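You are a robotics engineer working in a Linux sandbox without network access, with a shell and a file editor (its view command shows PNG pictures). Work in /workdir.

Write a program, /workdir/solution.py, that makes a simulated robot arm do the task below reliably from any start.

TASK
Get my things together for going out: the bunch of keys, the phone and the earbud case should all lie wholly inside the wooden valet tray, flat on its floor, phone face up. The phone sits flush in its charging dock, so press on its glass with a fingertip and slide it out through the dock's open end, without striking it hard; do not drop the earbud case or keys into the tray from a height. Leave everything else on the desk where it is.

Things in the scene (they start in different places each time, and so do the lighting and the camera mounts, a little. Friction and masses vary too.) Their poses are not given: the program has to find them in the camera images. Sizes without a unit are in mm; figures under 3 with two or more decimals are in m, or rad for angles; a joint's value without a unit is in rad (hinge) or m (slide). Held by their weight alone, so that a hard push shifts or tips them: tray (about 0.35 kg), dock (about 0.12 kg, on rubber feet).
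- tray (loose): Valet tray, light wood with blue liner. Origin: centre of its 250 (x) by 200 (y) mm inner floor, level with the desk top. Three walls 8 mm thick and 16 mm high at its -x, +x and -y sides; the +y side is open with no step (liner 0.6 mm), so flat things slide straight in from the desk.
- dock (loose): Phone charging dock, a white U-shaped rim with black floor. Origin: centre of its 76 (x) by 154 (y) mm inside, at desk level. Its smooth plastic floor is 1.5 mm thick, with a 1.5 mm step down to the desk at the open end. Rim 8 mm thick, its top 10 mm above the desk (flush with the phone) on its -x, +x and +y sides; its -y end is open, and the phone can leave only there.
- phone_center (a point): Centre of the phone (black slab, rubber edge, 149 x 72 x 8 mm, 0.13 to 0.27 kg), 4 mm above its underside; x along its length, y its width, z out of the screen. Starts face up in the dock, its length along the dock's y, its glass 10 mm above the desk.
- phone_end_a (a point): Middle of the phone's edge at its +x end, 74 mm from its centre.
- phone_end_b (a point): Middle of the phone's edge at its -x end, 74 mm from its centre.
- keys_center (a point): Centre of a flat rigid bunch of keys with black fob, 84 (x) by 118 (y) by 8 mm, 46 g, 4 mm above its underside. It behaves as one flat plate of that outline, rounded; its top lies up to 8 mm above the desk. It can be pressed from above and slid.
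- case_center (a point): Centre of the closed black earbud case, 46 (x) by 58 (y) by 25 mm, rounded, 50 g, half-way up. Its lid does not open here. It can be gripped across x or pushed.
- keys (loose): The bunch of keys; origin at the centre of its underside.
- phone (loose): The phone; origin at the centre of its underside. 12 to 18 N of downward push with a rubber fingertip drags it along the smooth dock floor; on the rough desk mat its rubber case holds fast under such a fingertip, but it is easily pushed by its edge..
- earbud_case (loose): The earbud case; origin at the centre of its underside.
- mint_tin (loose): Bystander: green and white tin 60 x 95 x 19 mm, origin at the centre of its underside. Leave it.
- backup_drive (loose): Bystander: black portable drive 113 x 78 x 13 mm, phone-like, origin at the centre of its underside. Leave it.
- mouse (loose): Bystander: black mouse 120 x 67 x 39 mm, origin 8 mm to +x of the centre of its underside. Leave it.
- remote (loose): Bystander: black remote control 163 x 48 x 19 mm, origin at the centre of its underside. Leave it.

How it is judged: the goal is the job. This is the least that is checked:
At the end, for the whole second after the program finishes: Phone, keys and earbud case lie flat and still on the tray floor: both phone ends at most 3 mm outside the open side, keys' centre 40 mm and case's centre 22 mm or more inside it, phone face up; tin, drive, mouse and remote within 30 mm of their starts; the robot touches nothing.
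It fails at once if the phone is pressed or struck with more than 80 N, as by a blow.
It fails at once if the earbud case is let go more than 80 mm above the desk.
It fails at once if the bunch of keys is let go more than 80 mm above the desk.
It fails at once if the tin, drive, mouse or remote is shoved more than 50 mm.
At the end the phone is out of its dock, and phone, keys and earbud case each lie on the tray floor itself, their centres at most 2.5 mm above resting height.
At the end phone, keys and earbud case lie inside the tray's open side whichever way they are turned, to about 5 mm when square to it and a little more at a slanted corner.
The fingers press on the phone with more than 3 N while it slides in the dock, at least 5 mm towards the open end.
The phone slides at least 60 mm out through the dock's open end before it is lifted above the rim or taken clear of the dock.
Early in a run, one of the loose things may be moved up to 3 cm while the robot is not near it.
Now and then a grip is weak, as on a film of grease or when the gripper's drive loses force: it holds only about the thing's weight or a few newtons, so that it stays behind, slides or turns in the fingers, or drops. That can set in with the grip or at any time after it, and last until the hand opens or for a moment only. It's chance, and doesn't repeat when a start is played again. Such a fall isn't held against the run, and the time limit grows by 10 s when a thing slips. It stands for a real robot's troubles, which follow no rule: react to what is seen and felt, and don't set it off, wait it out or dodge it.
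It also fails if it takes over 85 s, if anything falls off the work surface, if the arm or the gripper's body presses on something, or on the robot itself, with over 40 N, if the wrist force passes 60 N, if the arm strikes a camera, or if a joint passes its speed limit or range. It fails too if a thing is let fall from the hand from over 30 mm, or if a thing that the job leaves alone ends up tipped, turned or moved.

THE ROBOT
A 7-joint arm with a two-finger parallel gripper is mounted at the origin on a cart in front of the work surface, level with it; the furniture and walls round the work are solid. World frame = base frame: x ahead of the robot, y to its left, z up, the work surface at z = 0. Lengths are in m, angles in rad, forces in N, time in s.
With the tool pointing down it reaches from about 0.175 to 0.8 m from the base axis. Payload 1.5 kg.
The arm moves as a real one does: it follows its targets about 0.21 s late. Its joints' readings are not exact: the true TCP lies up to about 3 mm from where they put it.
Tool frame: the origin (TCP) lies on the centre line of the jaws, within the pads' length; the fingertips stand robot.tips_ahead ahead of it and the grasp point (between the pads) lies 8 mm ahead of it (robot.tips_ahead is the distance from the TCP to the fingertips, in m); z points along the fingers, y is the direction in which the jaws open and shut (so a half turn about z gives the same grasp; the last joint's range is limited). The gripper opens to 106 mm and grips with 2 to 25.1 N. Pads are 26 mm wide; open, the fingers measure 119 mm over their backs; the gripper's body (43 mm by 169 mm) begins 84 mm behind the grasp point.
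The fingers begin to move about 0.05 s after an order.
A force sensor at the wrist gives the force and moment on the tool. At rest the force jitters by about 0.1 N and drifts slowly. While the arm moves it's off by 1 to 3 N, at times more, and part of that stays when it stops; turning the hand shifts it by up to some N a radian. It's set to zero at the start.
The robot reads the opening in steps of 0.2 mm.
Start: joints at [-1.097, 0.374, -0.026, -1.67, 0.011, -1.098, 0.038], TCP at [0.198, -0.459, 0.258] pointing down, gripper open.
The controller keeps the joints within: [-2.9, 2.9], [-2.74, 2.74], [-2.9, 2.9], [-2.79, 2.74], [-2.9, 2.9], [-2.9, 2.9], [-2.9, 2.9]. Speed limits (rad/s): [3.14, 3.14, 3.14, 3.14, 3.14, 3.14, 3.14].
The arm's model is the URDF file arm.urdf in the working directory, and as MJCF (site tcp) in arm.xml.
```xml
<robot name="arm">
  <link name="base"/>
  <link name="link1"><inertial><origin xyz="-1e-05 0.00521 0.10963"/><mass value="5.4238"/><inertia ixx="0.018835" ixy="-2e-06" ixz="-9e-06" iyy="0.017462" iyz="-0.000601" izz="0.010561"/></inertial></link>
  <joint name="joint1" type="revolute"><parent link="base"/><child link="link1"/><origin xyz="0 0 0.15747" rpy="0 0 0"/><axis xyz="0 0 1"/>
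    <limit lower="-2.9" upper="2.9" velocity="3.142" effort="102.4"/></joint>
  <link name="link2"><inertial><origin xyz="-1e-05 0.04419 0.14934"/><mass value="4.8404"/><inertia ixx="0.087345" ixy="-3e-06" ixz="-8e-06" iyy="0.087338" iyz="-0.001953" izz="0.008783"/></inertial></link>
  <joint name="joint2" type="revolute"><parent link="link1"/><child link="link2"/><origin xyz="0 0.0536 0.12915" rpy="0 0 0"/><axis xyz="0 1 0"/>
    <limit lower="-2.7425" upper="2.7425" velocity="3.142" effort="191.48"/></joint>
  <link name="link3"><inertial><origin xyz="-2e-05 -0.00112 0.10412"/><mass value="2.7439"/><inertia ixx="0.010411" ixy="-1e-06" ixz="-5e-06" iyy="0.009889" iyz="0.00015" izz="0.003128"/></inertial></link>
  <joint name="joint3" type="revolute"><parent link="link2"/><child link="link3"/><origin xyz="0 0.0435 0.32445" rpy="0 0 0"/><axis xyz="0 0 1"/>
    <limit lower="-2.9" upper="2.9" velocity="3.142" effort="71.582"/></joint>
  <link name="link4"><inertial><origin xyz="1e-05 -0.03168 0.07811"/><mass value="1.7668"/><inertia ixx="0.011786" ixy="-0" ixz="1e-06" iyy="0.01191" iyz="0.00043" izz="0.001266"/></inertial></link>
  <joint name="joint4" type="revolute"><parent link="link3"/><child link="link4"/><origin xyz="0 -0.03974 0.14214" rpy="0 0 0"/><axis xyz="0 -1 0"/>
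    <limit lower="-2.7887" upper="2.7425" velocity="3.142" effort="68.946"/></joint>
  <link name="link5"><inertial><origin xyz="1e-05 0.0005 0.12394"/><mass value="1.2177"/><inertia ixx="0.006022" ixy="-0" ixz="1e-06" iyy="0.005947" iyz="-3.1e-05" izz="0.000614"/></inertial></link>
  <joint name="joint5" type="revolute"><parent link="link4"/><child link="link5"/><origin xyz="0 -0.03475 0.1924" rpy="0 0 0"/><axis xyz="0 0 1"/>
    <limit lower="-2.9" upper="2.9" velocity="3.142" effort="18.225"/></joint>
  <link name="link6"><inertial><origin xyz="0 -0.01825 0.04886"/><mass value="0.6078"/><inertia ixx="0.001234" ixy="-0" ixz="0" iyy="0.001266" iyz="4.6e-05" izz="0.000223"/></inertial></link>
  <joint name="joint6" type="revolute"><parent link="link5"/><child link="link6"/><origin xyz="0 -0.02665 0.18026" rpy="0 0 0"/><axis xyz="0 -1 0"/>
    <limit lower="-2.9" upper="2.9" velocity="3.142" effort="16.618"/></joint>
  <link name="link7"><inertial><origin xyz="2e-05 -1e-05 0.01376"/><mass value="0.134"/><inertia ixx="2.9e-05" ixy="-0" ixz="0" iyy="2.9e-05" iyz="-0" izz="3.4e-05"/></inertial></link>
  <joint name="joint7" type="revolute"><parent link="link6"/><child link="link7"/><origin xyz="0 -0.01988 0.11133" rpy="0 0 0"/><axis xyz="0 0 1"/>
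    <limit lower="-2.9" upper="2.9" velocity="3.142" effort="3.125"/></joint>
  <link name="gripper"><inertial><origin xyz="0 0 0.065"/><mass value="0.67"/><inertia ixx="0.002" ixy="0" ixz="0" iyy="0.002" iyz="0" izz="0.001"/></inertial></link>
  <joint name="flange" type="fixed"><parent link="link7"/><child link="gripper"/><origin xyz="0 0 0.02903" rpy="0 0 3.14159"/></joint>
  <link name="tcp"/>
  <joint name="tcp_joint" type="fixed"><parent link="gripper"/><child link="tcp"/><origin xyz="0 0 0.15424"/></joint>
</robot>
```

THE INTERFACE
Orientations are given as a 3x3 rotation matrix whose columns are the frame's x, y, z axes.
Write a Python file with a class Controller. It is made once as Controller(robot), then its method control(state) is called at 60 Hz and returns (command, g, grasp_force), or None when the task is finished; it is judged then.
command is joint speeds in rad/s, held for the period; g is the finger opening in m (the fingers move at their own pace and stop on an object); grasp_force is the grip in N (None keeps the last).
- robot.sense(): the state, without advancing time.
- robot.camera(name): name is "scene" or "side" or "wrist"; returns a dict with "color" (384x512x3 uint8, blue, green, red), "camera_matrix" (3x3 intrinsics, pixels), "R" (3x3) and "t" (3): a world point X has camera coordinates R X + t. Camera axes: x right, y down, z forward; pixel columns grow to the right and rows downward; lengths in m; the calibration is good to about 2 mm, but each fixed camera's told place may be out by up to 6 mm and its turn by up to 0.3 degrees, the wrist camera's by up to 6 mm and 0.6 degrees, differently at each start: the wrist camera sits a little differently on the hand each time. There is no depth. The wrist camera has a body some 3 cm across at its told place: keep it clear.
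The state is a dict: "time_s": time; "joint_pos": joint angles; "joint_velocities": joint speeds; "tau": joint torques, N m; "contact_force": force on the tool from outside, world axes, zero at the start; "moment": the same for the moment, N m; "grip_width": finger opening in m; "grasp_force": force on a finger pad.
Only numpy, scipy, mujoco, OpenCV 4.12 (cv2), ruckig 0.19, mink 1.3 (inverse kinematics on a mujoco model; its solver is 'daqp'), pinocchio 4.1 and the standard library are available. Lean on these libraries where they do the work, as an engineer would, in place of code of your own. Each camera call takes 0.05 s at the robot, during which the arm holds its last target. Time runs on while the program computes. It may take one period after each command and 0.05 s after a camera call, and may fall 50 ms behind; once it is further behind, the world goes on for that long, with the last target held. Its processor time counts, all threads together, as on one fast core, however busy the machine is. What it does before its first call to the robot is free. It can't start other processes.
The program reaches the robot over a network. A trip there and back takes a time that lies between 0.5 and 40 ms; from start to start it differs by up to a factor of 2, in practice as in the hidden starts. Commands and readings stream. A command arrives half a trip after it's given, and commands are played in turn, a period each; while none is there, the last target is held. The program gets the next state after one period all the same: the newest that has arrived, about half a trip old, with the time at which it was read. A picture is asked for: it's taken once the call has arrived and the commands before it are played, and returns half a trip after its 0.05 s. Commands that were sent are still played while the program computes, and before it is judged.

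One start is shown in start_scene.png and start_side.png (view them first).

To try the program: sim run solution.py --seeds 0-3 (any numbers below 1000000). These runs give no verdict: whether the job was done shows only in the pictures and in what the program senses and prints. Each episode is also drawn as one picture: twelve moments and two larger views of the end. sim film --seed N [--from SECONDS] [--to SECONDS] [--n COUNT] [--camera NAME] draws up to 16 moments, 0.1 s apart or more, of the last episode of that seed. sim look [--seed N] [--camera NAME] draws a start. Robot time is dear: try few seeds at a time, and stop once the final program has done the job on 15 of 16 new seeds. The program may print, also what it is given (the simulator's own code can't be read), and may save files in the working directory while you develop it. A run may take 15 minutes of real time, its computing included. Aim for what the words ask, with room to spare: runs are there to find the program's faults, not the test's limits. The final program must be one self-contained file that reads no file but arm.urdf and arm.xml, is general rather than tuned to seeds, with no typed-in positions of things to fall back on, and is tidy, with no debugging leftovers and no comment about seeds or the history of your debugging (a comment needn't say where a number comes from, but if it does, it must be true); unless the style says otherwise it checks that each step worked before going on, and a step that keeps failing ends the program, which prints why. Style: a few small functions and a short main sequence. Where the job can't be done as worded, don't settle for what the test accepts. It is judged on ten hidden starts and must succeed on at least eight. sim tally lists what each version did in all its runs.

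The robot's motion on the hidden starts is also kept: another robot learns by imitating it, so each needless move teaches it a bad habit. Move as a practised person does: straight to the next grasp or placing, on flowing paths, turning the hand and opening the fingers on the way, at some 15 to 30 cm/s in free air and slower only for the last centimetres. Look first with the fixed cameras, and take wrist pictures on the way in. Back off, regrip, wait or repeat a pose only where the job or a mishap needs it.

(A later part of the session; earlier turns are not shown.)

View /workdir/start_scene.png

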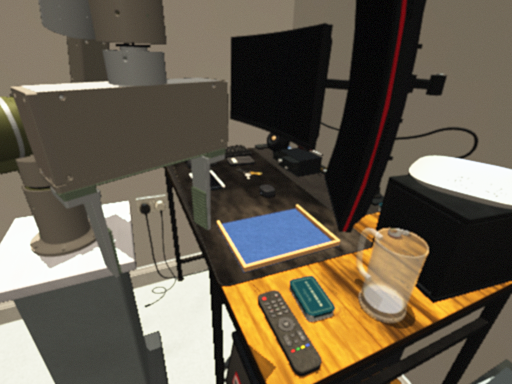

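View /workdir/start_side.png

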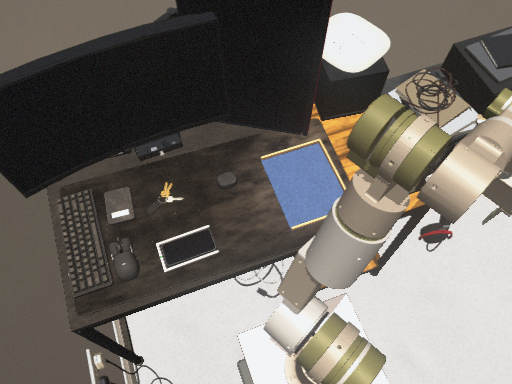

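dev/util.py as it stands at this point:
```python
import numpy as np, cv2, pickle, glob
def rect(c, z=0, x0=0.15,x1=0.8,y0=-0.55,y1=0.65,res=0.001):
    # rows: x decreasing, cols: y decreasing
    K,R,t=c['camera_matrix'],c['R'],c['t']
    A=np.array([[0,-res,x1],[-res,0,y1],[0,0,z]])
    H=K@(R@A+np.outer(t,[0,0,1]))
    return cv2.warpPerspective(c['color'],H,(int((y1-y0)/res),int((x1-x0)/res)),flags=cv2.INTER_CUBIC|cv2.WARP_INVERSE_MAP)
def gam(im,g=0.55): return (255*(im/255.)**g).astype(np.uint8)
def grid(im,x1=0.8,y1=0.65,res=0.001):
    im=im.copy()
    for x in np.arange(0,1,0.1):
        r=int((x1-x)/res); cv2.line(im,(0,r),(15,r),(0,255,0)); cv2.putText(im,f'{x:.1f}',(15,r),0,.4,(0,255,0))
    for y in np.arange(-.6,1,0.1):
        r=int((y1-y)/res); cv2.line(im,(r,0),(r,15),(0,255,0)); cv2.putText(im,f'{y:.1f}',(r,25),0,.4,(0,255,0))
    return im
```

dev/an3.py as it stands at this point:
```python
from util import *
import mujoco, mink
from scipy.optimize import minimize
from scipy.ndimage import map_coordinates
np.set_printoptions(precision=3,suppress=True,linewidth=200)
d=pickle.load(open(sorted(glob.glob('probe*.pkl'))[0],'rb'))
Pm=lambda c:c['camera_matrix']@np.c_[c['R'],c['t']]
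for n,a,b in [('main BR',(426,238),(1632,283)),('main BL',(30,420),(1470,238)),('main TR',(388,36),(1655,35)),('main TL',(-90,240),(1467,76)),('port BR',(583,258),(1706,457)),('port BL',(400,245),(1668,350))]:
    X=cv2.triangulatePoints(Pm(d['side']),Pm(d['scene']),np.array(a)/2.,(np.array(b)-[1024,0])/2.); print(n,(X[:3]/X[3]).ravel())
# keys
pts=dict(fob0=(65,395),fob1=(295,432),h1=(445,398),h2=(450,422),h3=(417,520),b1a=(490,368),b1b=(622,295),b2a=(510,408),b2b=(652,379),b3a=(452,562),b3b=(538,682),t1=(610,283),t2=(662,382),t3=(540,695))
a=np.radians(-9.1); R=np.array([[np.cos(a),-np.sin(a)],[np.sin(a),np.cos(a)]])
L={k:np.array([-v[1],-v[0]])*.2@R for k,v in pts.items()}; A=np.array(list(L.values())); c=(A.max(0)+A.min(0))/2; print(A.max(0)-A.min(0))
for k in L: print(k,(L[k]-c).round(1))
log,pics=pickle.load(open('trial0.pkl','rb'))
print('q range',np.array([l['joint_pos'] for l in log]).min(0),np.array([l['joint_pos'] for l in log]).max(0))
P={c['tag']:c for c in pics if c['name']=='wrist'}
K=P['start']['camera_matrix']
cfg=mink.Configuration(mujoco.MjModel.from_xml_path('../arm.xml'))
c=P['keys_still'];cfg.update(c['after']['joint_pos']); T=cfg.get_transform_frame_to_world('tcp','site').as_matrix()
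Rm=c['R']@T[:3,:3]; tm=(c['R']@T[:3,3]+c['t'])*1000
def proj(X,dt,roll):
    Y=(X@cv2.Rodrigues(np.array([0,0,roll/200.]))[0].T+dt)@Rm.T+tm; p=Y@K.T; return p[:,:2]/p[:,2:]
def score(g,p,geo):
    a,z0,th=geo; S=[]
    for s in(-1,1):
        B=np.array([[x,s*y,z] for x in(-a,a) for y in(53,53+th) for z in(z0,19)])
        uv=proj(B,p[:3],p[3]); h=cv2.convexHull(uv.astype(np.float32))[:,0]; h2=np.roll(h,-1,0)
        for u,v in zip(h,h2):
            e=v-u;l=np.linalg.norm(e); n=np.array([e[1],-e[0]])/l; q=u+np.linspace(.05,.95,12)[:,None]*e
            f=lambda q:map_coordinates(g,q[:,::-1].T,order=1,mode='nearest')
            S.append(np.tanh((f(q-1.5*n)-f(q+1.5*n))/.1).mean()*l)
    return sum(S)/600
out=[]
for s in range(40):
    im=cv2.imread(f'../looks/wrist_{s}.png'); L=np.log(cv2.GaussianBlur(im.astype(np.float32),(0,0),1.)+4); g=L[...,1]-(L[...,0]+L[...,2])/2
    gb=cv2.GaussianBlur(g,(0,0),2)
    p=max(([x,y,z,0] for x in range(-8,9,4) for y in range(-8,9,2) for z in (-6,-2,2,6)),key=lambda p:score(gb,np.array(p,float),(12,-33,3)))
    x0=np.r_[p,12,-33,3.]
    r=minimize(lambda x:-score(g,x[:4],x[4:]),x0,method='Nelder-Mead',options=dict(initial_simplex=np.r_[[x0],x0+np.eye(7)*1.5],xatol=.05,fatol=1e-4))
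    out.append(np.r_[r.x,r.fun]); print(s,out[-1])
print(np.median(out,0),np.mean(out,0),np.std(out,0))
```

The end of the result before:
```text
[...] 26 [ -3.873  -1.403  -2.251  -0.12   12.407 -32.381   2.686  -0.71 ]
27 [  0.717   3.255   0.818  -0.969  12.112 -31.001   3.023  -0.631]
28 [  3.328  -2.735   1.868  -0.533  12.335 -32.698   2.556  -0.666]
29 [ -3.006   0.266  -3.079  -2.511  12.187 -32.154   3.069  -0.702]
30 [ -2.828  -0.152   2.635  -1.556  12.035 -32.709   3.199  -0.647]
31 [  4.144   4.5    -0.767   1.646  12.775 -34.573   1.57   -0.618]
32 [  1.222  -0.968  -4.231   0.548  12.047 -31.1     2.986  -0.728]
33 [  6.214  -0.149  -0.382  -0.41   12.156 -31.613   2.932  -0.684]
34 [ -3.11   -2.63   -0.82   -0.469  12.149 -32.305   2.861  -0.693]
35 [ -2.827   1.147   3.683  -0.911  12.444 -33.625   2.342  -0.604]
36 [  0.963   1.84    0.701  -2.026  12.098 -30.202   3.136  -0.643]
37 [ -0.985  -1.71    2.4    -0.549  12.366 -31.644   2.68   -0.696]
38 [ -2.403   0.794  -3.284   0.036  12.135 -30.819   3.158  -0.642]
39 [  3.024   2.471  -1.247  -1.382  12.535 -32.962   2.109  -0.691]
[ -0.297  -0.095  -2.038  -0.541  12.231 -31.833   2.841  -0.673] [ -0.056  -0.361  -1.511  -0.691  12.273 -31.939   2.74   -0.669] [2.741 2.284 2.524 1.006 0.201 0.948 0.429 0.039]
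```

```bash
cd /workdir/dev; cat > an4.py <<'E'
from util import *
d=pickle.load(open(sorted(glob.glob('probe*.pkl'))[0],'rb'))
a=[grid(gam(rect(d[n],z=.165,x0=.55,x1=.85,y0=-.3,y1=.65),.35),x1=.85) for n in('side','scene')]
for im in a:
    for x in (.68,.70,.72,.74): cv2.line(im,(0,int((.85-x)*1000)),(950,int((.85-x)*1000)),(0,0,255) if x==.7 else (0,140,0))
log,pics=pickle.load(open('trial0.pkl','rb'))
s=[c for c in pics if c['name']=='scene'][1]
b=cv2.resize(gam(s['color'],.45)[0:260,150:387],None,fx=4,fy=4,interpolation=cv2.INTER_CUBIC)[:1000]
cv2.imwrite('a.png',np.hstack([np.vstack(a+[np.zeros((400,a[0].shape[1],3),np.uint8)])[:1000],b[:np.vstack(a).shape[0]+400]][:2]) if np.vstack(a).shape[0]>=600 else np.vstack(a)); cv2.imwrite('b.png',b)
E
python an4.py
```

View /workdir/dev/a.png

View /workdir/dev/b.png

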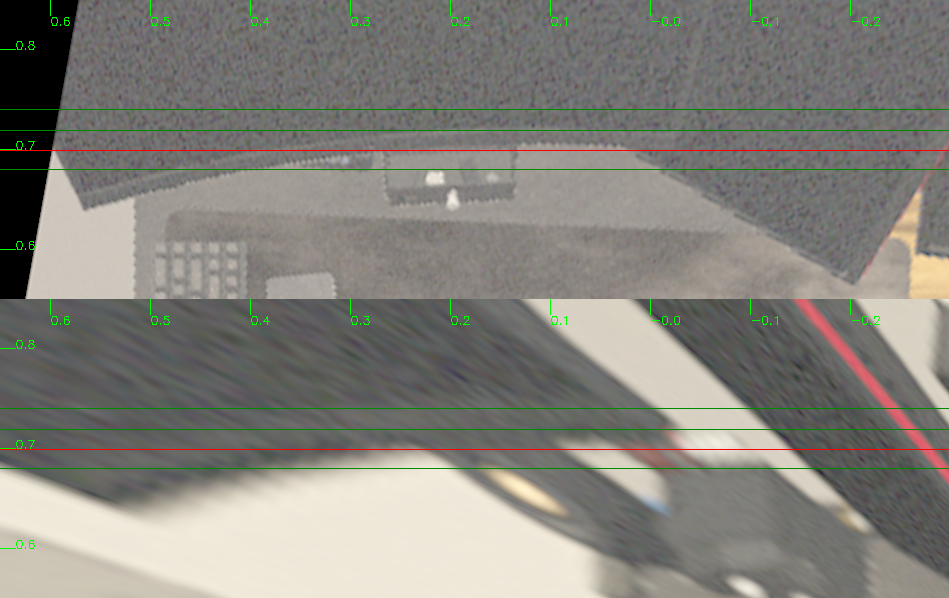

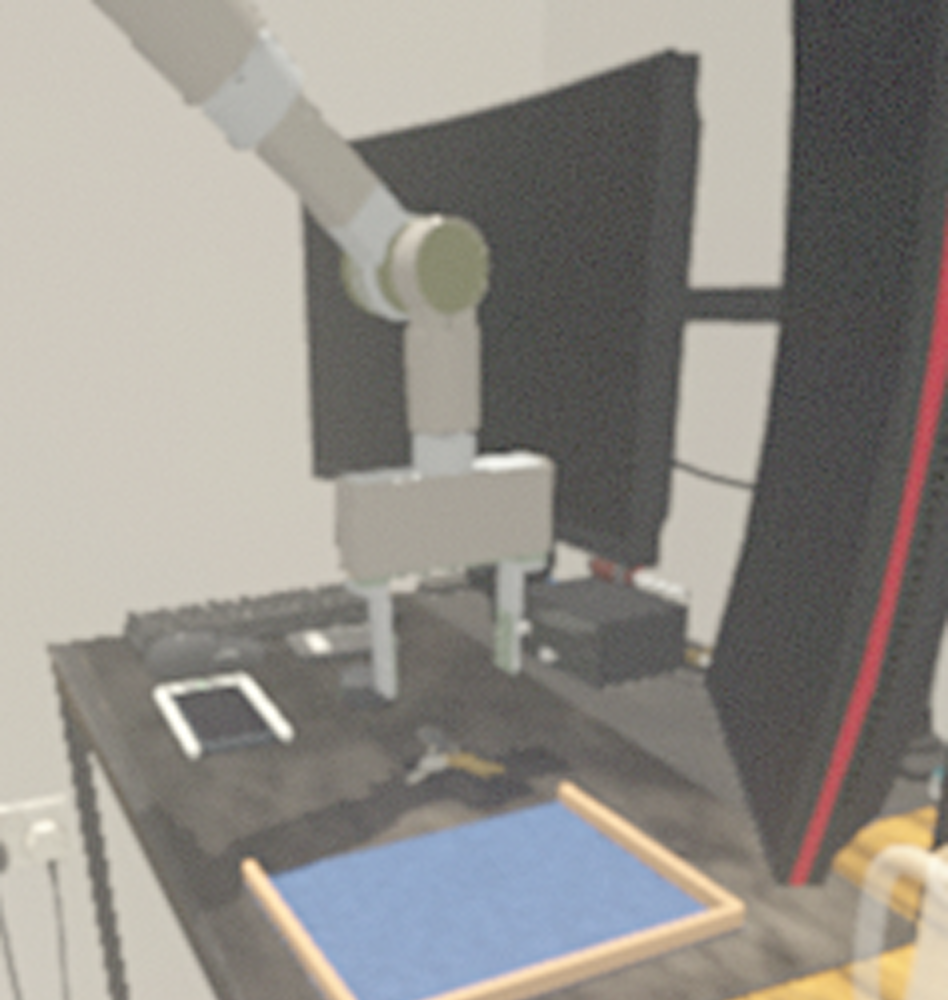

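```bash
cd /workdir; cat > solution.py <<'E'
"""Gather the keys, the earbud case and the phone in the valet tray.

A thing's pose is (x, y, yaw) on the desk. The hand points down, and its pose is
(x, y, z, yaw) of the point between the fingertips, with the jaws along the yawed x axis.
Steps that take time are generators which yield once per control period.
"""
from collections import namedtuple

import cv2
import mink
import mujoco
import numpy as np
import ruckig
from numpy.lib.stride_tricks import sliding_window_view
from scipy.ndimage import map_coordinates
from scipy.optimize import minimize

DT = 1 / 60
TRIES = 4
FREE_SPEED, SLIDE_SPEED, NEAR_SPEED, TOUCH_SPEED = 0.27, 0.12, 0.08, 0.008
STIFFNESS = 7000.0      # N/m, of the arm pressing downwards
MONITOR_LIMIT = 0.60    # beyond this x the upright hand's body comes near the monitor
WORKSPACE = np.array([0.52, 0.05, 0.0]), (0.18, 0.33)     # centre and half size

# Where each thing goes, in the tray's frame, and how far it may stray from there.
SLOT = {'phone': (-0.070, -0.003), 'case': (0.003, -0.058), 'keys': (0.072, 0.018)}
SLACK = {'phone': (0.017, 0.021), 'case': (0.010, 0.013), 'keys': (0.012, 0.019)}
HALF = {'tray': (0.125, 0.100), 'dock': (0.038, 0.077), 'phone': (0.036, 0.0745),
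        'case': (0.023, 0.029), 'keys': (0.042, 0.059)}

Grip = namedtuple('Grip', 'height lift force')
GRIP = {'case': Grip(0.008, 0.014, 10.0), 'phone': Grip(0.0015, 0.020, 15.0)}
PHONE_PRESS, KEYS_PRESS = (0.0, 0.050), (0.0, -0.005)     # fingertip spots, in the thing's frame


class Failure(Exception):
    """A step that could not be completed."""


# ---------------------------------------------------------------- geometry

def turned(points, yaw):
    c, s = np.cos(yaw), np.sin(yaw)
    return np.asarray(points) @ np.array([[c, s], [-s, c]])


def to_world(frame, points):
    return frame[:2] + turned(points, frame[2])


def to_frame(frame, points):
    return turned(np.asarray(points) - frame[:2], -frame[2])


def edge(start, end, z_front, z_back):
    """Samples (x, y, outward normal, heights) of an edge with the thing on its left.

    The edge shows at z_front to a camera on its outer side, and at z_back otherwise.
    """
    start, step = np.array(start), np.subtract(end, start)
    length = np.linalg.norm(step)
    count = max(1, round(length / 0.006))
    return [(*(start + step * (i + 0.5) / count), step[1] / length, -step[0] / length, z_front, z_back)
            for i in range(count)]


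def chain(corners, z_front, z_back):
    return [s for a, b in zip(corners, corners[1:]) for s in edge(a, b, z_front, z_back)]


def rounded_box(half, radius, z_front, z_back):
    corners = [np.subtract(half, radius) * sign + radius * np.array([np.cos(a), np.sin(a)])
               for quarter, sign in enumerate([(1, 1), (-1, 1), (-1, -1), (1, -1)])
               for a in np.pi / 2 * (quarter + np.linspace(0, 1, 5))]
    return chain(corners + corners[:1], z_front, z_back)


def outlines():
    """Per thing: the image feature that is higher inside it than outside, and its edges."""
    x, y = HALF['tray']
    tray = chain([(-x, y), (-x, -y), (x, -y), (x, y)], 0.016, 0.0) + edge((x, y), (-x, y), 0.0, 0.0)
    x, y = HALF['dock']
    u, v = x + 0.008, y + 0.008
    dock = (chain([(x, -y), (u, -y), (u, v), (-u, v), (-u, -y), (-x, -y)], 0.001, 0.010)
            + chain([(-x, -y), (-x, y), (x, y), (x, -y)], 0.010, 0.010))
    metal = np.array([(-3, -3), (-12, -2), (-21, -7), (-23, -15), (-22, -22), (-42, -41), (-42, -45),
                      (-37, -46), (-15, -26), (-8, -26), (-2, -22), (3, -28), (10, -30), (20, -56),
                      (24, -59), (27, -55), (19, -28), (37, -50), (42, -49), (42, -45), (25, -22),
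                      (26, -14), (21, -6), (12, -4), (2, -9), (-3, -3)]) / 1000
    shapes = {'tray': ('blue', tray), 'dock': ('bright', dock), 'keys': ('bright', chain(metal, 0.003, 0.003)),
              'case': ('slate', rounded_box(HALF['case'], 0.017, 0.007, 0.019)),
              'phone': ('slate', rounded_box(HALF['phone'], 0.010, 0.002, 0.007))}
    return {name: (feature, np.array(samples)) for name, (feature, samples) in shapes.items()}


OUTLINES = outlines()


# ---------------------------------------------------------------- vision

def log_colour(picture):
    return cv2.log(cv2.GaussianBlur(picture['color'].astype(np.float32), (0, 0), 0.9) + 4)


def project(K, points):
    pixels = points @ K.T
    return pixels[..., :2] / pixels[..., 2:]


def box_corners(xs, ys, zs):
    return np.array([(x, y, z) for x in xs for y in ys for z in zs])


class View:
    """A picture as feature images, scaled so that a step of 1 is a clear edge."""

    def __init__(self, picture, hidden=()):
        self.K, self.R, self.t = picture['camera_matrix'], picture['R'], picture['t']
        self.eye = -self.R.T @ self.t
        blue, _, red = cv2.split(log_colour(picture))
        for points in hidden:
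            cv2.fillConvexPoly(red, cv2.convexHull(project(self.K, points).astype(np.int32)), np.nan)
        cool = blue - red       # high on the liner, about zero on black plastic, low on the brown mat
        liner = (cool > 0.35) & (blue > np.log(50))
        self.features = {'bright': red / 0.6, 'blue': cool / 0.5,
                         'slate': np.where(liner, np.float32(-0.3), cool) / 0.1}

    def from_above(self, feature, centre, cell, half):
        """The feature on a desk grid of 2 * half + 1 cells, indexed [x, y]; NaN where unseen."""
        pixels_per_cell = cell * self.K[0, 0] / np.linalg.norm(self.eye - [*centre, 0])
        image = cv2.GaussianBlur(self.features[feature], (0, 0), max(0.4 * pixels_per_cell, 0.3))
        x, y = centre - cell * half
        H = self.K @ (self.R @ [[0, cell, x], [cell, 0, y], [0, 0, 0]] + np.outer(self.t, [0, 0, 1]))
        return cv2.warpPerspective(image, H, tuple(2 * half[::-1] + 1), borderValue=np.nan,
                                   flags=cv2.INTER_LINEAR | cv2.WARP_INVERSE_MAP)

    def probes(self, samples, pose, gap):
        """Desk points, relative to the pose, that show just inside and just outside the edges."""
        points, normals = turned(samples[:, :2], pose[2]), turned(samples[:, 2:4], pose[2])
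        to_eye = self.eye[:2] - pose[:2] - points
        z = np.where((normals * to_eye).sum(1) > 0, samples[:, 4], samples[:, 5])[:, None]
        points = points - to_eye * z / (self.eye[2] - z)
        return points - gap * normals, points + gap * normals

    def match(self, name, guess, reach, turn, cell):
        """Edge contrast of a thing's outline over a grid of poses: (scores, axes of the grid)."""
        feature, samples = OUTLINES[name]
        samples = samples[::1 + int(len(samples) * cell / 0.3)]
        steps = np.ceil(np.broadcast_to(reach, 2) / cell).astype(int)
        yaws = guess[2] + np.linspace(-turn, turn, 2 * int(np.ceil(turn * np.hypot(*HALF[name]) / cell)) + 1)
        probes = np.rint([self.probes(samples, [*guess[:2], yaw], max(cell, 0.002)) / np.array(cell)
                          for yaw in yaws]).astype(int)
        rim = np.abs(probes).max()
        windows = sliding_window_view(self.from_above(feature, guess[:2], cell, steps + rim), 2 * steps + 1)
        scores = [np.nansum(np.clip(windows[tuple(inner.T)] - windows[tuple(outer.T)], -1, 1), axis=0)
                  for inner, outer in probes + rim]
        xs, ys = (centre + cell * np.arange(-n, n + 1) for centre, n in zip(guess, steps))
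        return np.stack(scores, axis=-1) / len(samples), (xs, ys, yaws)

    def locate(self, name, guess, reach, turn):
        """The thing's pose within reach and turn of the guess, or None if it isn't seen there."""
        cell = {'tray': 0.012, 'dock': 0.005}.get(name, 0.004)
        scores, axes = self.match(name, guess, reach, turn, cell)
        pose = np.array([axis[i] for axis, i in zip(axes, np.unravel_index(scores.argmax(), scores.shape))])
        for finer in (cell / 2.5, 0.001):
            scores, axes = self.match(name, pose, 1.5 * cell, 2 * cell / np.hypot(*HALF[name]), finer)
            if scores.max() < 0.1:
                return None
            weights = np.maximum(scores - 0.93 * scores.max(), 0)
            pose = np.array([np.average(grid, weights=weights) for grid in np.meshgrid(*axes, indexing='ij')])
            cell = finer
        self.score = scores.max()
        return pose if scores.max() > 0.25 else None


class WristCamera:
    """The wrist camera, with its true seat on the hand found from the green finger pads."""

    def __init__(self, robot, tool):
        self.robot = robot
        picture = robot.camera('wrist')
        self.K = picture['camera_matrix']
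        self.told = np.vstack([np.c_[picture['R'], picture['t']], [0, 0, 0, 1]]) @ tool
        self.mount = self.seat(self.fit_pads(picture, robot.sense()['grip_width'] / 2))

    def seat(self, error):
        """Tool-to-camera transform for a mounting error (x, y, z, roll), in mm and 5 mrad."""
        shift = mink.SE3.from_rotation_and_translation(mink.SO3.from_z_radians(error[3] / 200), error[:3] / 1000)
        return self.told @ shift.as_matrix()

    def fit_pads(self, picture, half_width):
        blue, green, red = cv2.split(log_colour(picture))
        greenness = green - (blue + red) / 2

        def pixels(points, error):
            mount = self.seat(error)
            return project(self.K, points @ mount[:3, :3].T + mount[:3, 3])

        points, normals = [], []
        for side in (-1, 1):
            pad = box_corners((-0.0122, 0.0122), (side * half_width, side * (half_width + 0.003)), (-0.033, 0.018))
            corners = pixels(pad, np.zeros(4))
            hull = cv2.convexHull(corners.astype(np.float32), returnPoints=False)[:, 0]
            for a, b in zip(hull, np.roll(hull, -1)):
                along = corners[b] - corners[a]
                count = int(np.linalg.norm(along) / 4)
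                points += list(np.linspace(pad[a], pad[b], count + 2)[1:-1])
                normals += [along[::-1] * (1, -1) / np.linalg.norm(along)] * count
        points, normals = np.array(points), np.array(normals)

        def misfit(error, gap):
            edges = pixels(points, error)
            inner, outer = (map_coordinates(greenness, (edges + s * gap * normals).T[::-1], order=1, mode='nearest')
                            for s in (-1, 1))
            return -np.tanh((inner - outer) / 0.1).mean()

        grid = box_corners(range(-6, 7, 3), range(-6, 7, 3), range(-6, 7, 4))
        error = min(np.c_[grid, np.zeros(len(grid))], key=lambda e: misfit(e, 6))
        for gap in (4, 1.5):
            fit = minimize(misfit, error, (gap,), 'Nelder-Mead', options={
                'initial_simplex': error + np.eye(5, 4) * gap / 2, 'xatol': 0.1, 'fatol': 0.01})
            error = fit.x
        self.error, self.fit = error, fit.fun
        if fit.fun > -0.3:
            raise Failure('the finger pads are not visible in the wrist camera')
        return error

    def view(self):
        """A picture with the corrected camera pose and the hand masked out."""
        before = self.robot.sense()['grip_width']
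        picture = self.robot.camera('wrist')
        narrow, wide = np.sort([before, self.robot.sense()['grip_width']]) / 2
        hand = [box_corners((-0.022, 0.022), (-0.09, 0.09), (-0.075, -0.068))]
        for s in (-1, 1):
            hand.append(np.r_[box_corners((-0.015, 0.015), (s * (narrow - 0.001), s * (wide + 0.008)), [0.020]),
                              box_corners((-0.016, 0.016), (s * (narrow - 0.001), s * (wide + 0.014)), [-0.070])])
        pose = (self.mount @ np.linalg.inv(self.told))[:3] @ np.vstack([np.c_[picture['R'], picture['t']], [0, 0, 0, 1]])
        return View({**picture, 'R': pose[:, :3], 't': pose[:, 3]},
                    [part @ self.mount[:3, :3].T + self.mount[:3, 3] for part in hand])
E
cd dev; cat > t_side.py <<'E'
import sys,time; sys.path.insert(0,'..')
from util import *
import solution as S
cv2.setNumThreads(1)
np.set_printoptions(precision=3,suppress=True,linewidth=200)
sides=pickle.load(open('sides.pkl','rb'))
def draw(im,v,name,pose,col=(0,255,0)):
    a,b=v.probes(S.OUTLINES[name][1],pose,0); P=np.c_[a+pose[:2],np.zeros(len(a))]
    for u in S.project(v.K,P@v.R.T+v.t): cv2.circle(im,(int(u[0]*2+1),int(u[1]*2+1)),0,col,1)
if __name__=='__main__':
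  ims=[];A={}
  for s,c in sides.items():
    t=time.process_time(); v=S.View(c); out=[]; im=cv2.resize(gam(c['color']),None,fx=2,fy=2)
    for n,turn in (('tray',.4),('dock',.3),('keys',.8),('case',.8)):
        t0=time.process_time(); p=v.locate(n,*S.WORKSPACE,turn); out+= [n,p,round(float(v.score),2),round(time.process_time()-t0,2)]
        if p is not None: draw(im,v,n,p); A.setdefault(n,[]).append(np.r_[p,v.score])
    print(s,*out); ims.append(im[260:580,200:700])
  for n in A: print(n,len(A[n]),np.min(A[n],0),np.max(A[n],0))
  cv2.imwrite('a.png',np.vstack([np.hstack(ims[i:i+4]) for i in range(0,20,4)]))
E
python t_side.py
```

```text
0 tray [ 0.479 -0.185  0.011] 0.58 0.03 dock [ 0.423  0.227 -0.046] 0.9 0.05 keys [ 0.569  0.057 -0.16 ] 0.64 0.38 case [ 0.565  0.214 -0.206] 0.57 0.05
1 tray [ 0.485 -0.17   0.084] 0.72 0.02 dock [ 0.422  0.227 -0.017] 0.92 0.04 keys [ 0.572  0.051 -0.045] 0.65 0.17 case [ 0.564  0.211 -0.117] 0.59 0.05
2 tray [ 0.482 -0.173  0.059] 0.71 0.02 dock [ 0.429  0.241 -0.   ] 0.92 0.04 keys [ 0.602  0.221 -0.123] 0.71 0.18 case [ 0.577  0.056 -0.124] 0.61 0.05
3 tray [ 0.471 -0.199  0.006] 0.54 0.02 dock [ 0.416  0.228 -0.054] 0.89 0.05 keys [0.58  0.041 0.443] 0.64 0.19 case [ 0.572  0.223 -0.154] 0.56 0.05
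4 tray [ 0.504 -0.189 -0.084] 0.66 0.03 dock [ 0.435  0.223 -0.053] 0.82 0.05 keys [ 0.579  0.05  -0.137] 0.61 0.19 case [ 0.602  0.236 -0.063] 0.56 0.05
5 tray [ 0.494 -0.175  0.036] 0.68 0.02 dock [ 0.443  0.227 -0.008] 0.87 0.04 keys [0.577 0.044 0.411] 0.66 0.18 case [0.573 0.241 0.326] 0.71 0.05
6 tray [ 0.486 -0.193 -0.037] 0.64 0.02 dock [ 0.45   0.239 -0.03 ] 0.85 0.03 keys [0.561 0.203 0.273] 0.74 0.15 case [ 0.558  0.061 -0.037] 0.7 0.05
7 tray [ 0.49  -0.175 -0.068] 0.54 0.02 dock [0.422 0.251 0.045] 0.92 0.04 keys [0.569 0.033 0.05 ] 0.64 0.19 case [0.603 0.23  0.451] 0.6 0.05
8 tray [ 0.468 -0.171  0.095] 0.64 0.03 dock [0.415 0.223 0.038] 0.83 0.05 keys [ 0.582  0.039 -0.256] 0.63 0.18 case [ 0.585  0.195 -0.174] 0.46 0.05
9 tray [ 0.483 -0.169  0.078] 0.59 0.02 dock [0.43  0.232 0.011] 0.86 0.05 keys [ 0.568  0.051 -0.365] 0.63 0.18 case [ 0.57   0.232 -0.326] 0.56 0.04
10 tray [ 0.503 -0.199 -0.073] 0.65 0.02 dock [0.43  0.212 0.051] 0.78 0.04 keys [0.584 0.05  0.432] 0.64 0.17 case [0.566 0.228 0.323] 0.49 0.05
11 tray [ 0.472 -0.189 -0.101] 0.52 0.02 dock [ 0.417  0.253 -0.058] 0.85 0.05 keys [0.589 0.025 0.293] 0.57 0.18 case [0.589 0.216 0.035] 0.49 0.05
12 tray [ 0.475 -0.17  -0.074] 0.65 0.03 dock [ 0.423  0.219 -0.066] 0.93 0.05 keys [ 0.579  0.238 -0.044] 0.72 0.18 case [ 0.563  0.025 -0.201] 0.78 0.05
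13 tray [ 0.502 -0.182  0.037] 0.68 0.02 dock [0.427 0.213 0.034] 0.93 0.05 keys [0.587 0.199 0.02 ] 0.73 0.19 case [ 0.597  0.03  -0.1  ] 0.64 0.05
14 tray [ 0.495 -0.2   -0.067] 0.72 0.03 dock [0.442 0.238 0.024] 0.9 0.05 keys [ 0.577  0.015 -0.406] 0.63 0.17 case [0.593 0.23  0.347] 0.59 0.05
15 tray [ 0.492 -0.173 -0.101] 0.7 0.02 dock [ 0.432  0.216 -0.03 ] 0.88 0.04 keys [0.583 0.06  0.382] 0.67 0.17 case [0.575 0.204 0.289] 0.62 0.04
16 tray [ 0.489 -0.193  0.033] 0.73 0.02 dock [0.435 0.239 0.067] 0.88 0.05 keys [0.581 0.05  0.171] 0.62 0.19 case [ 0.573  0.208 -0.394] 0.62 0.05
17 tray [ 0.497 -0.201 -0.039] 0.62 0.02 dock [0.418 0.227 0.012] 0.9 0.05 keys [ 0.562  0.063 -0.465] 0.64 0.17 case [ 0.582  0.222 -0.146] 0.47 0.04
18 tray [ 0.481 -0.179 -0.091] 0.62 0.02 dock [0.448 0.235 0.011] 0.88 0.04 keys [ 0.599  0.057 -0.471] 0.64 0.38 case [ 0.591  0.224 -0.016] 0.59 0.05
19 tray [ 0.485 -0.173 -0.087] 0.73 0.02 dock [0.424 0.24  0.008] 0.92 0.04 keys [0.577 0.041 0.137] 0.64 0.17 case [0.579 0.212 0.326] 0.64 0.05
20 tray [ 0.473 -0.184 -0.009] 0.57 0.02 dock [0.424 0.214 0.068] 0.91 0.04 keys [0.592 0.194 0.307] 0.72 0.3 case [ 0.57   0.02  -0.154] 0.54 0.03
21 tray [ 0.477 -0.207  0.083] 0.67 0.03 dock [0.438 0.235 0.05 ] 0.9 0.05 keys [0.602 0.047 0.095] 0.67 0.22 case [ 0.572  0.238 -0.296] 0.63 0.06
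22 tray [ 0.487 -0.181  0.081] 0.53 0.02 dock [0.439 0.243 0.015] 0.79 0.04 keys [0.601 0.212 0.352] 0.71 0.39 case [0.6   0.058 0.072] 0.6 0.05
23 tray [ 0.492 -0.179 -0.084] 0.7 0.02 dock [ 0.435  0.25  -0.047] 0.9 0.04 keys [ 0.582  0.227 -0.11 ] 0.72 0.15 case [0.56  0.036 0.116] 0.55 0.05
24 tray [ 0.478 -0.191 -0.005] 0.71 0.02 dock [ 0.432  0.234 -0.069] 0.87 0.04 keys [0.56  0.208 0.098] 0.72 0.35 case [ 0.6    0.013 -0.188] 0.74 0.04
25 tray [ 0.47  -0.206 -0.04 ] 0.49 0.02 dock [0.41  0.218 0.041] 0.87 0.04 keys [0.573 0.053 0.035] 0.66 0.15 case [ 0.585  0.231 -0.089] 0.48 0.04
26 tray [ 0.485 -0.198  0.028] 0.59 0.03 dock [ 0.443  0.235 -0.059] 0.9 0.05 keys [ 0.601  0.039 -0.238] 0.63 0.18 case [0.584 0.234 0.358] 0.67 0.05
27 tray [ 0.488 -0.206 -0.029] 0.64 0.03 dock [0.435 0.223 0.052] 0.92 0.05 keys [ 0.561  0.046 -0.485] 0.63 0.15 case [ 0.578  0.238 -0.417] 0.7 0.05
28 tray [ 0.499 -0.173 -0.098] 0.74 0.02 dock [0.413 0.222 0.07 ] 0.92 0.05 keys [ 0.568  0.216 -0.168] 0.75 0.17 case [ 0.595  0.015 -0.284] 0.71 0.05
29 tray [ 0.496 -0.202 -0.055] 0.68 0.02 dock [0.448 0.249 0.019] 0.88 0.05 keys [0.58  0.033 0.419] 0.61 0.19 case [ 0.601  0.24  -0.092] 0.49 0.05
30 tray [ 0.475 -0.191  0.009] 0.56 0.03 dock [ 0.441  0.25  -0.064] 0.9 0.04 keys [0.586 0.229 0.252] 0.72 0.16 case [0.598 0.031 0.309] 0.6 0.05
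31 tray [ 0.49  -0.2   -0.026] 0.61 0.03 dock [0.413 0.254 0.074] 0.91 0.04 keys [0.579 0.222 0.26 ] 0.75 0.17 case [0.586 0.012 0.113] 0.68 0.05
32 tray [ 0.47  -0.183 -0.044] 0.63 0.03 dock [0.437 0.256 0.022] 0.85 0.04 keys [0.584 0.059 0.047] 0.64 0.17 case [ 0.576  0.2   -0.281] 0.64 0.05
33 tray [ 0.484 -0.182 -0.068] 0.6 0.03 dock [0.447 0.234 0.022] 0.85 0.04 keys [ 0.563  0.049 -0.329] 0.61 0.16 case [ 0.575  0.201 -0.15 ] 0.5 0.05
34 tray [ 0.466 -0.171  0.029] 0.63 0.02 dock [0.429 0.245 0.062] 0.85 0.04 keys [0.592 0.021 0.512] 0.6 0.15 case [0.599 0.197 0.408] 0.47 0.04
35 tray [ 0.478 -0.19   0.082] 0.63 0.02 dock [0.413 0.206 0.061] 0.92 0.04 keys [ 0.602  0.03  -0.465] 0.62 0.16 case [ 0.56   0.219 -0.387] 0.64 0.05
36 tray [ 0.481 -0.198 -0.062] 0.58 0.03 dock [ 0.433  0.254 -0.056] 0.86 0.04 keys [0.58  0.041 0.368] 0.65 0.15 case [ 0.572  0.2   -0.455] 0.61 0.03
37 tray [ 0.494 -0.182  0.035] 0.63 0.02 dock [ 0.423  0.229 -0.073] 0.87 0.03 keys [ 0.572  0.227 -0.315] 0.74 0.18 case [ 0.569  0.018 -0.131] 0.61 0.05
38 tray [ 0.504 -0.186 -0.007] 0.61 0.03 dock [ 0.445  0.218 -0.05 ] 0.88 0.05 keys [0.584 0.206 0.295] 0.74 0.15 case [ 0.569  0.021 -0.013] 0.76 0.04
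39 tray [ 0.484 -0.187 -0.046] 0.57 0.02 dock [ 0.433  0.246 -0.049] 0.82 0.04 keys [ 0.566  0.024 -0.015] 0.59 0.17 case [ 0.584  0.24  -0.302] 0.53 0.05
40 tray [ 0.494 -0.179 -0.097] 0.66 0.02 dock [ 0.438  0.253 -0.028] 0.89 0.04 keys [ 0.567  0.231 -0.18 ] 0.74 0.18 case [ 0.586  0.015 -0.172] 0.76 0.05
41 tray [ 0.502 -0.175  0.06 ] 0.71 0.02 dock [0.443 0.225 0.015] 0.84 0.04 keys [0.598 0.195 0.471] 0.7 0.16 case [ 0.571  0.036 -0.438] 0.59 0.05
42 tray [ 0.497 -0.191  0.038] 0.7 0.02 dock [0.414 0.253 0.045] 0.9 0.04 keys [ 0.587  0.053 -0.26 ] 0.66 0.16 case [0.582 0.193 0.028] 0.58 0.04
43 tray [ 0.49  -0.208  0.058] 0.59 0.02 dock [ 0.433  0.217 -0.043] 0.89 0.04 keys [ 0.57   0.025 -0.491] 0.62 0.15 case [ 0.572  0.238 -0.042] 0.63 0.04
44 tray [ 0.471 -0.198  0.081] 0.48 0.02 dock [ 0.417  0.25  -0.028] 0.84 0.04 keys [ 0.595  0.237 -0.476] 0.65 0.19 case [ 0.601  0.058 -0.24 ] 0.45 0.04
45 tray [ 0.487 -0.185  0.056] 0.69 0.02 dock [0.429 0.246 0.013] 0.91 0.04 keys [ 0.59   0.04  -0.031] 0.61 0.2 case [ 0.594  0.236 -0.281] 0.49 0.05
46 tray [ 0.502 -0.205  0.02 ] 0.6 0.02 dock [0.448 0.21  0.042] 0.83 0.04 keys [0.561 0.197 0.275] 0.71 0.17 case [ 0.594  0.015 -0.125] 0.62 0.05
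47 tray [ 0.493 -0.177 -0.086] 0.78 0.02 dock [0.447 0.222 0.053] 0.91 0.05 keys [ 0.571  0.227 -0.063] 0.74 0.17 case [ 0.582  0.053 -0.155] 0.72 0.05
48 tray [ 0.481 -0.186  0.033] 0.64 0.02 dock [0.436 0.249 0.004] 0.91 0.05 keys [ 0.58  0.03 -0.15] 0.63 0.18 case [ 0.588  0.227 -0.167] 0.53 0.05
49 tray [ 0.48  -0.186  0.022] 0.58 0.02 dock [0.436 0.208 0.076] 0.87 0.05 keys [0.559 0.199 0.053] 0.75 0.18 case [ 0.575  0.048 -0.426] 0.56 0.04
50 tray [ 0.495 -0.175  0.091] 0.78 0.02 dock [0.419 0.238 0.005] 0.94 0.04 keys [0.571 0.017 0.499] 0.62 0.17 case [ 0.584  0.235 -0.086] 0.54 0.05
51 tray [ 0.503 -0.194 -0.068] 0.64 0.02 dock [0.443 0.219 0.029] 0.85 0.05 keys [0.568 0.213 0.495] 0.76 0.19 case [0.566 0.051 0.088] 0.71 0.05
52 tray [ 0.471 -0.197 -0.005] 0.67 0.02 dock [0.428 0.237 0.022] 0.92 0.05 keys [0.58  0.203 0.224] 0.73 0.2 case [0.581 0.025 0.343] 0.62 0.05
53 tray [ 0.464 -0.178  0.08 ] 0.65 0.03 dock [0.412 0.24  0.029] 0.93 0.05 keys [0.597 0.227 0.288] 0.71 0.21 case [0.584 0.043 0.539] 0.65 0.05
54 tray [ 0.491 -0.2   -0.032] 0.57 0.02 dock [0.422 0.234 0.051] 0.88 0.05 keys [ 0.565  0.038 -0.403] 0.63 0.18 case [ 0.585  0.208 -0.233] 0.64 0.05
55 tray [ 0.468 -0.179  0.044] 0.67 0.02 dock [0.416 0.23  0.053] 0.88 0.05 keys [0.57  0.234 0.474] 0.68 0.18 case [0.569 0.019 0.608] 0.55 0.05
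56 tray [ 0.493 -0.207  0.042] 0.73 0.02 dock [ 0.43   0.216 -0.024] 0.93 0.05 keys [0.597 0.014 0.49 ] 0.68 0.18 case [0.573 0.2   0.104] 0.6 0.05
57 tray [ 0.492 -0.189 -0.041] 0.62 0.03 dock [0.425 0.215 0.033] 0.9 0.07 keys [0.56  0.205 0.155] 0.73 0.22 case [ 0.6    0.06  -0.007] 0.7 0.05
58 tray [ 0.477 -0.173 -0.066] 0.72 0.03 dock [ 0.443  0.214 -0.059] 0.92 0.05 keys [0.601 0.033 0.056] 0.64 0.2 case [ 0.601  0.236 -0.28 ] 0.59 0.06
59 tray [ 0.481 -0.2   -0.061] 0.6 0.03 dock [0.409 0.22  0.032] 0.91 0.05 keys [ 0.582  0.23  -0.092] 0.74 0.2 case [ 0.568  0.041 -0.326] 0.76 0.06
tray 60 [ 0.464 -0.208 -0.101  0.48 ] [ 0.504 -0.169  0.095  0.783]
dock 60 [ 0.409  0.206 -0.073  0.777] [0.45  0.256 0.076 0.937]
keys 60 [ 0.559  0.014 -0.491  0.573] [0.602 0.238 0.512 0.756]
case 60 [ 0.558  0.012 -0.455  0.454] [0.603 0.241 0.608 0.784]
```

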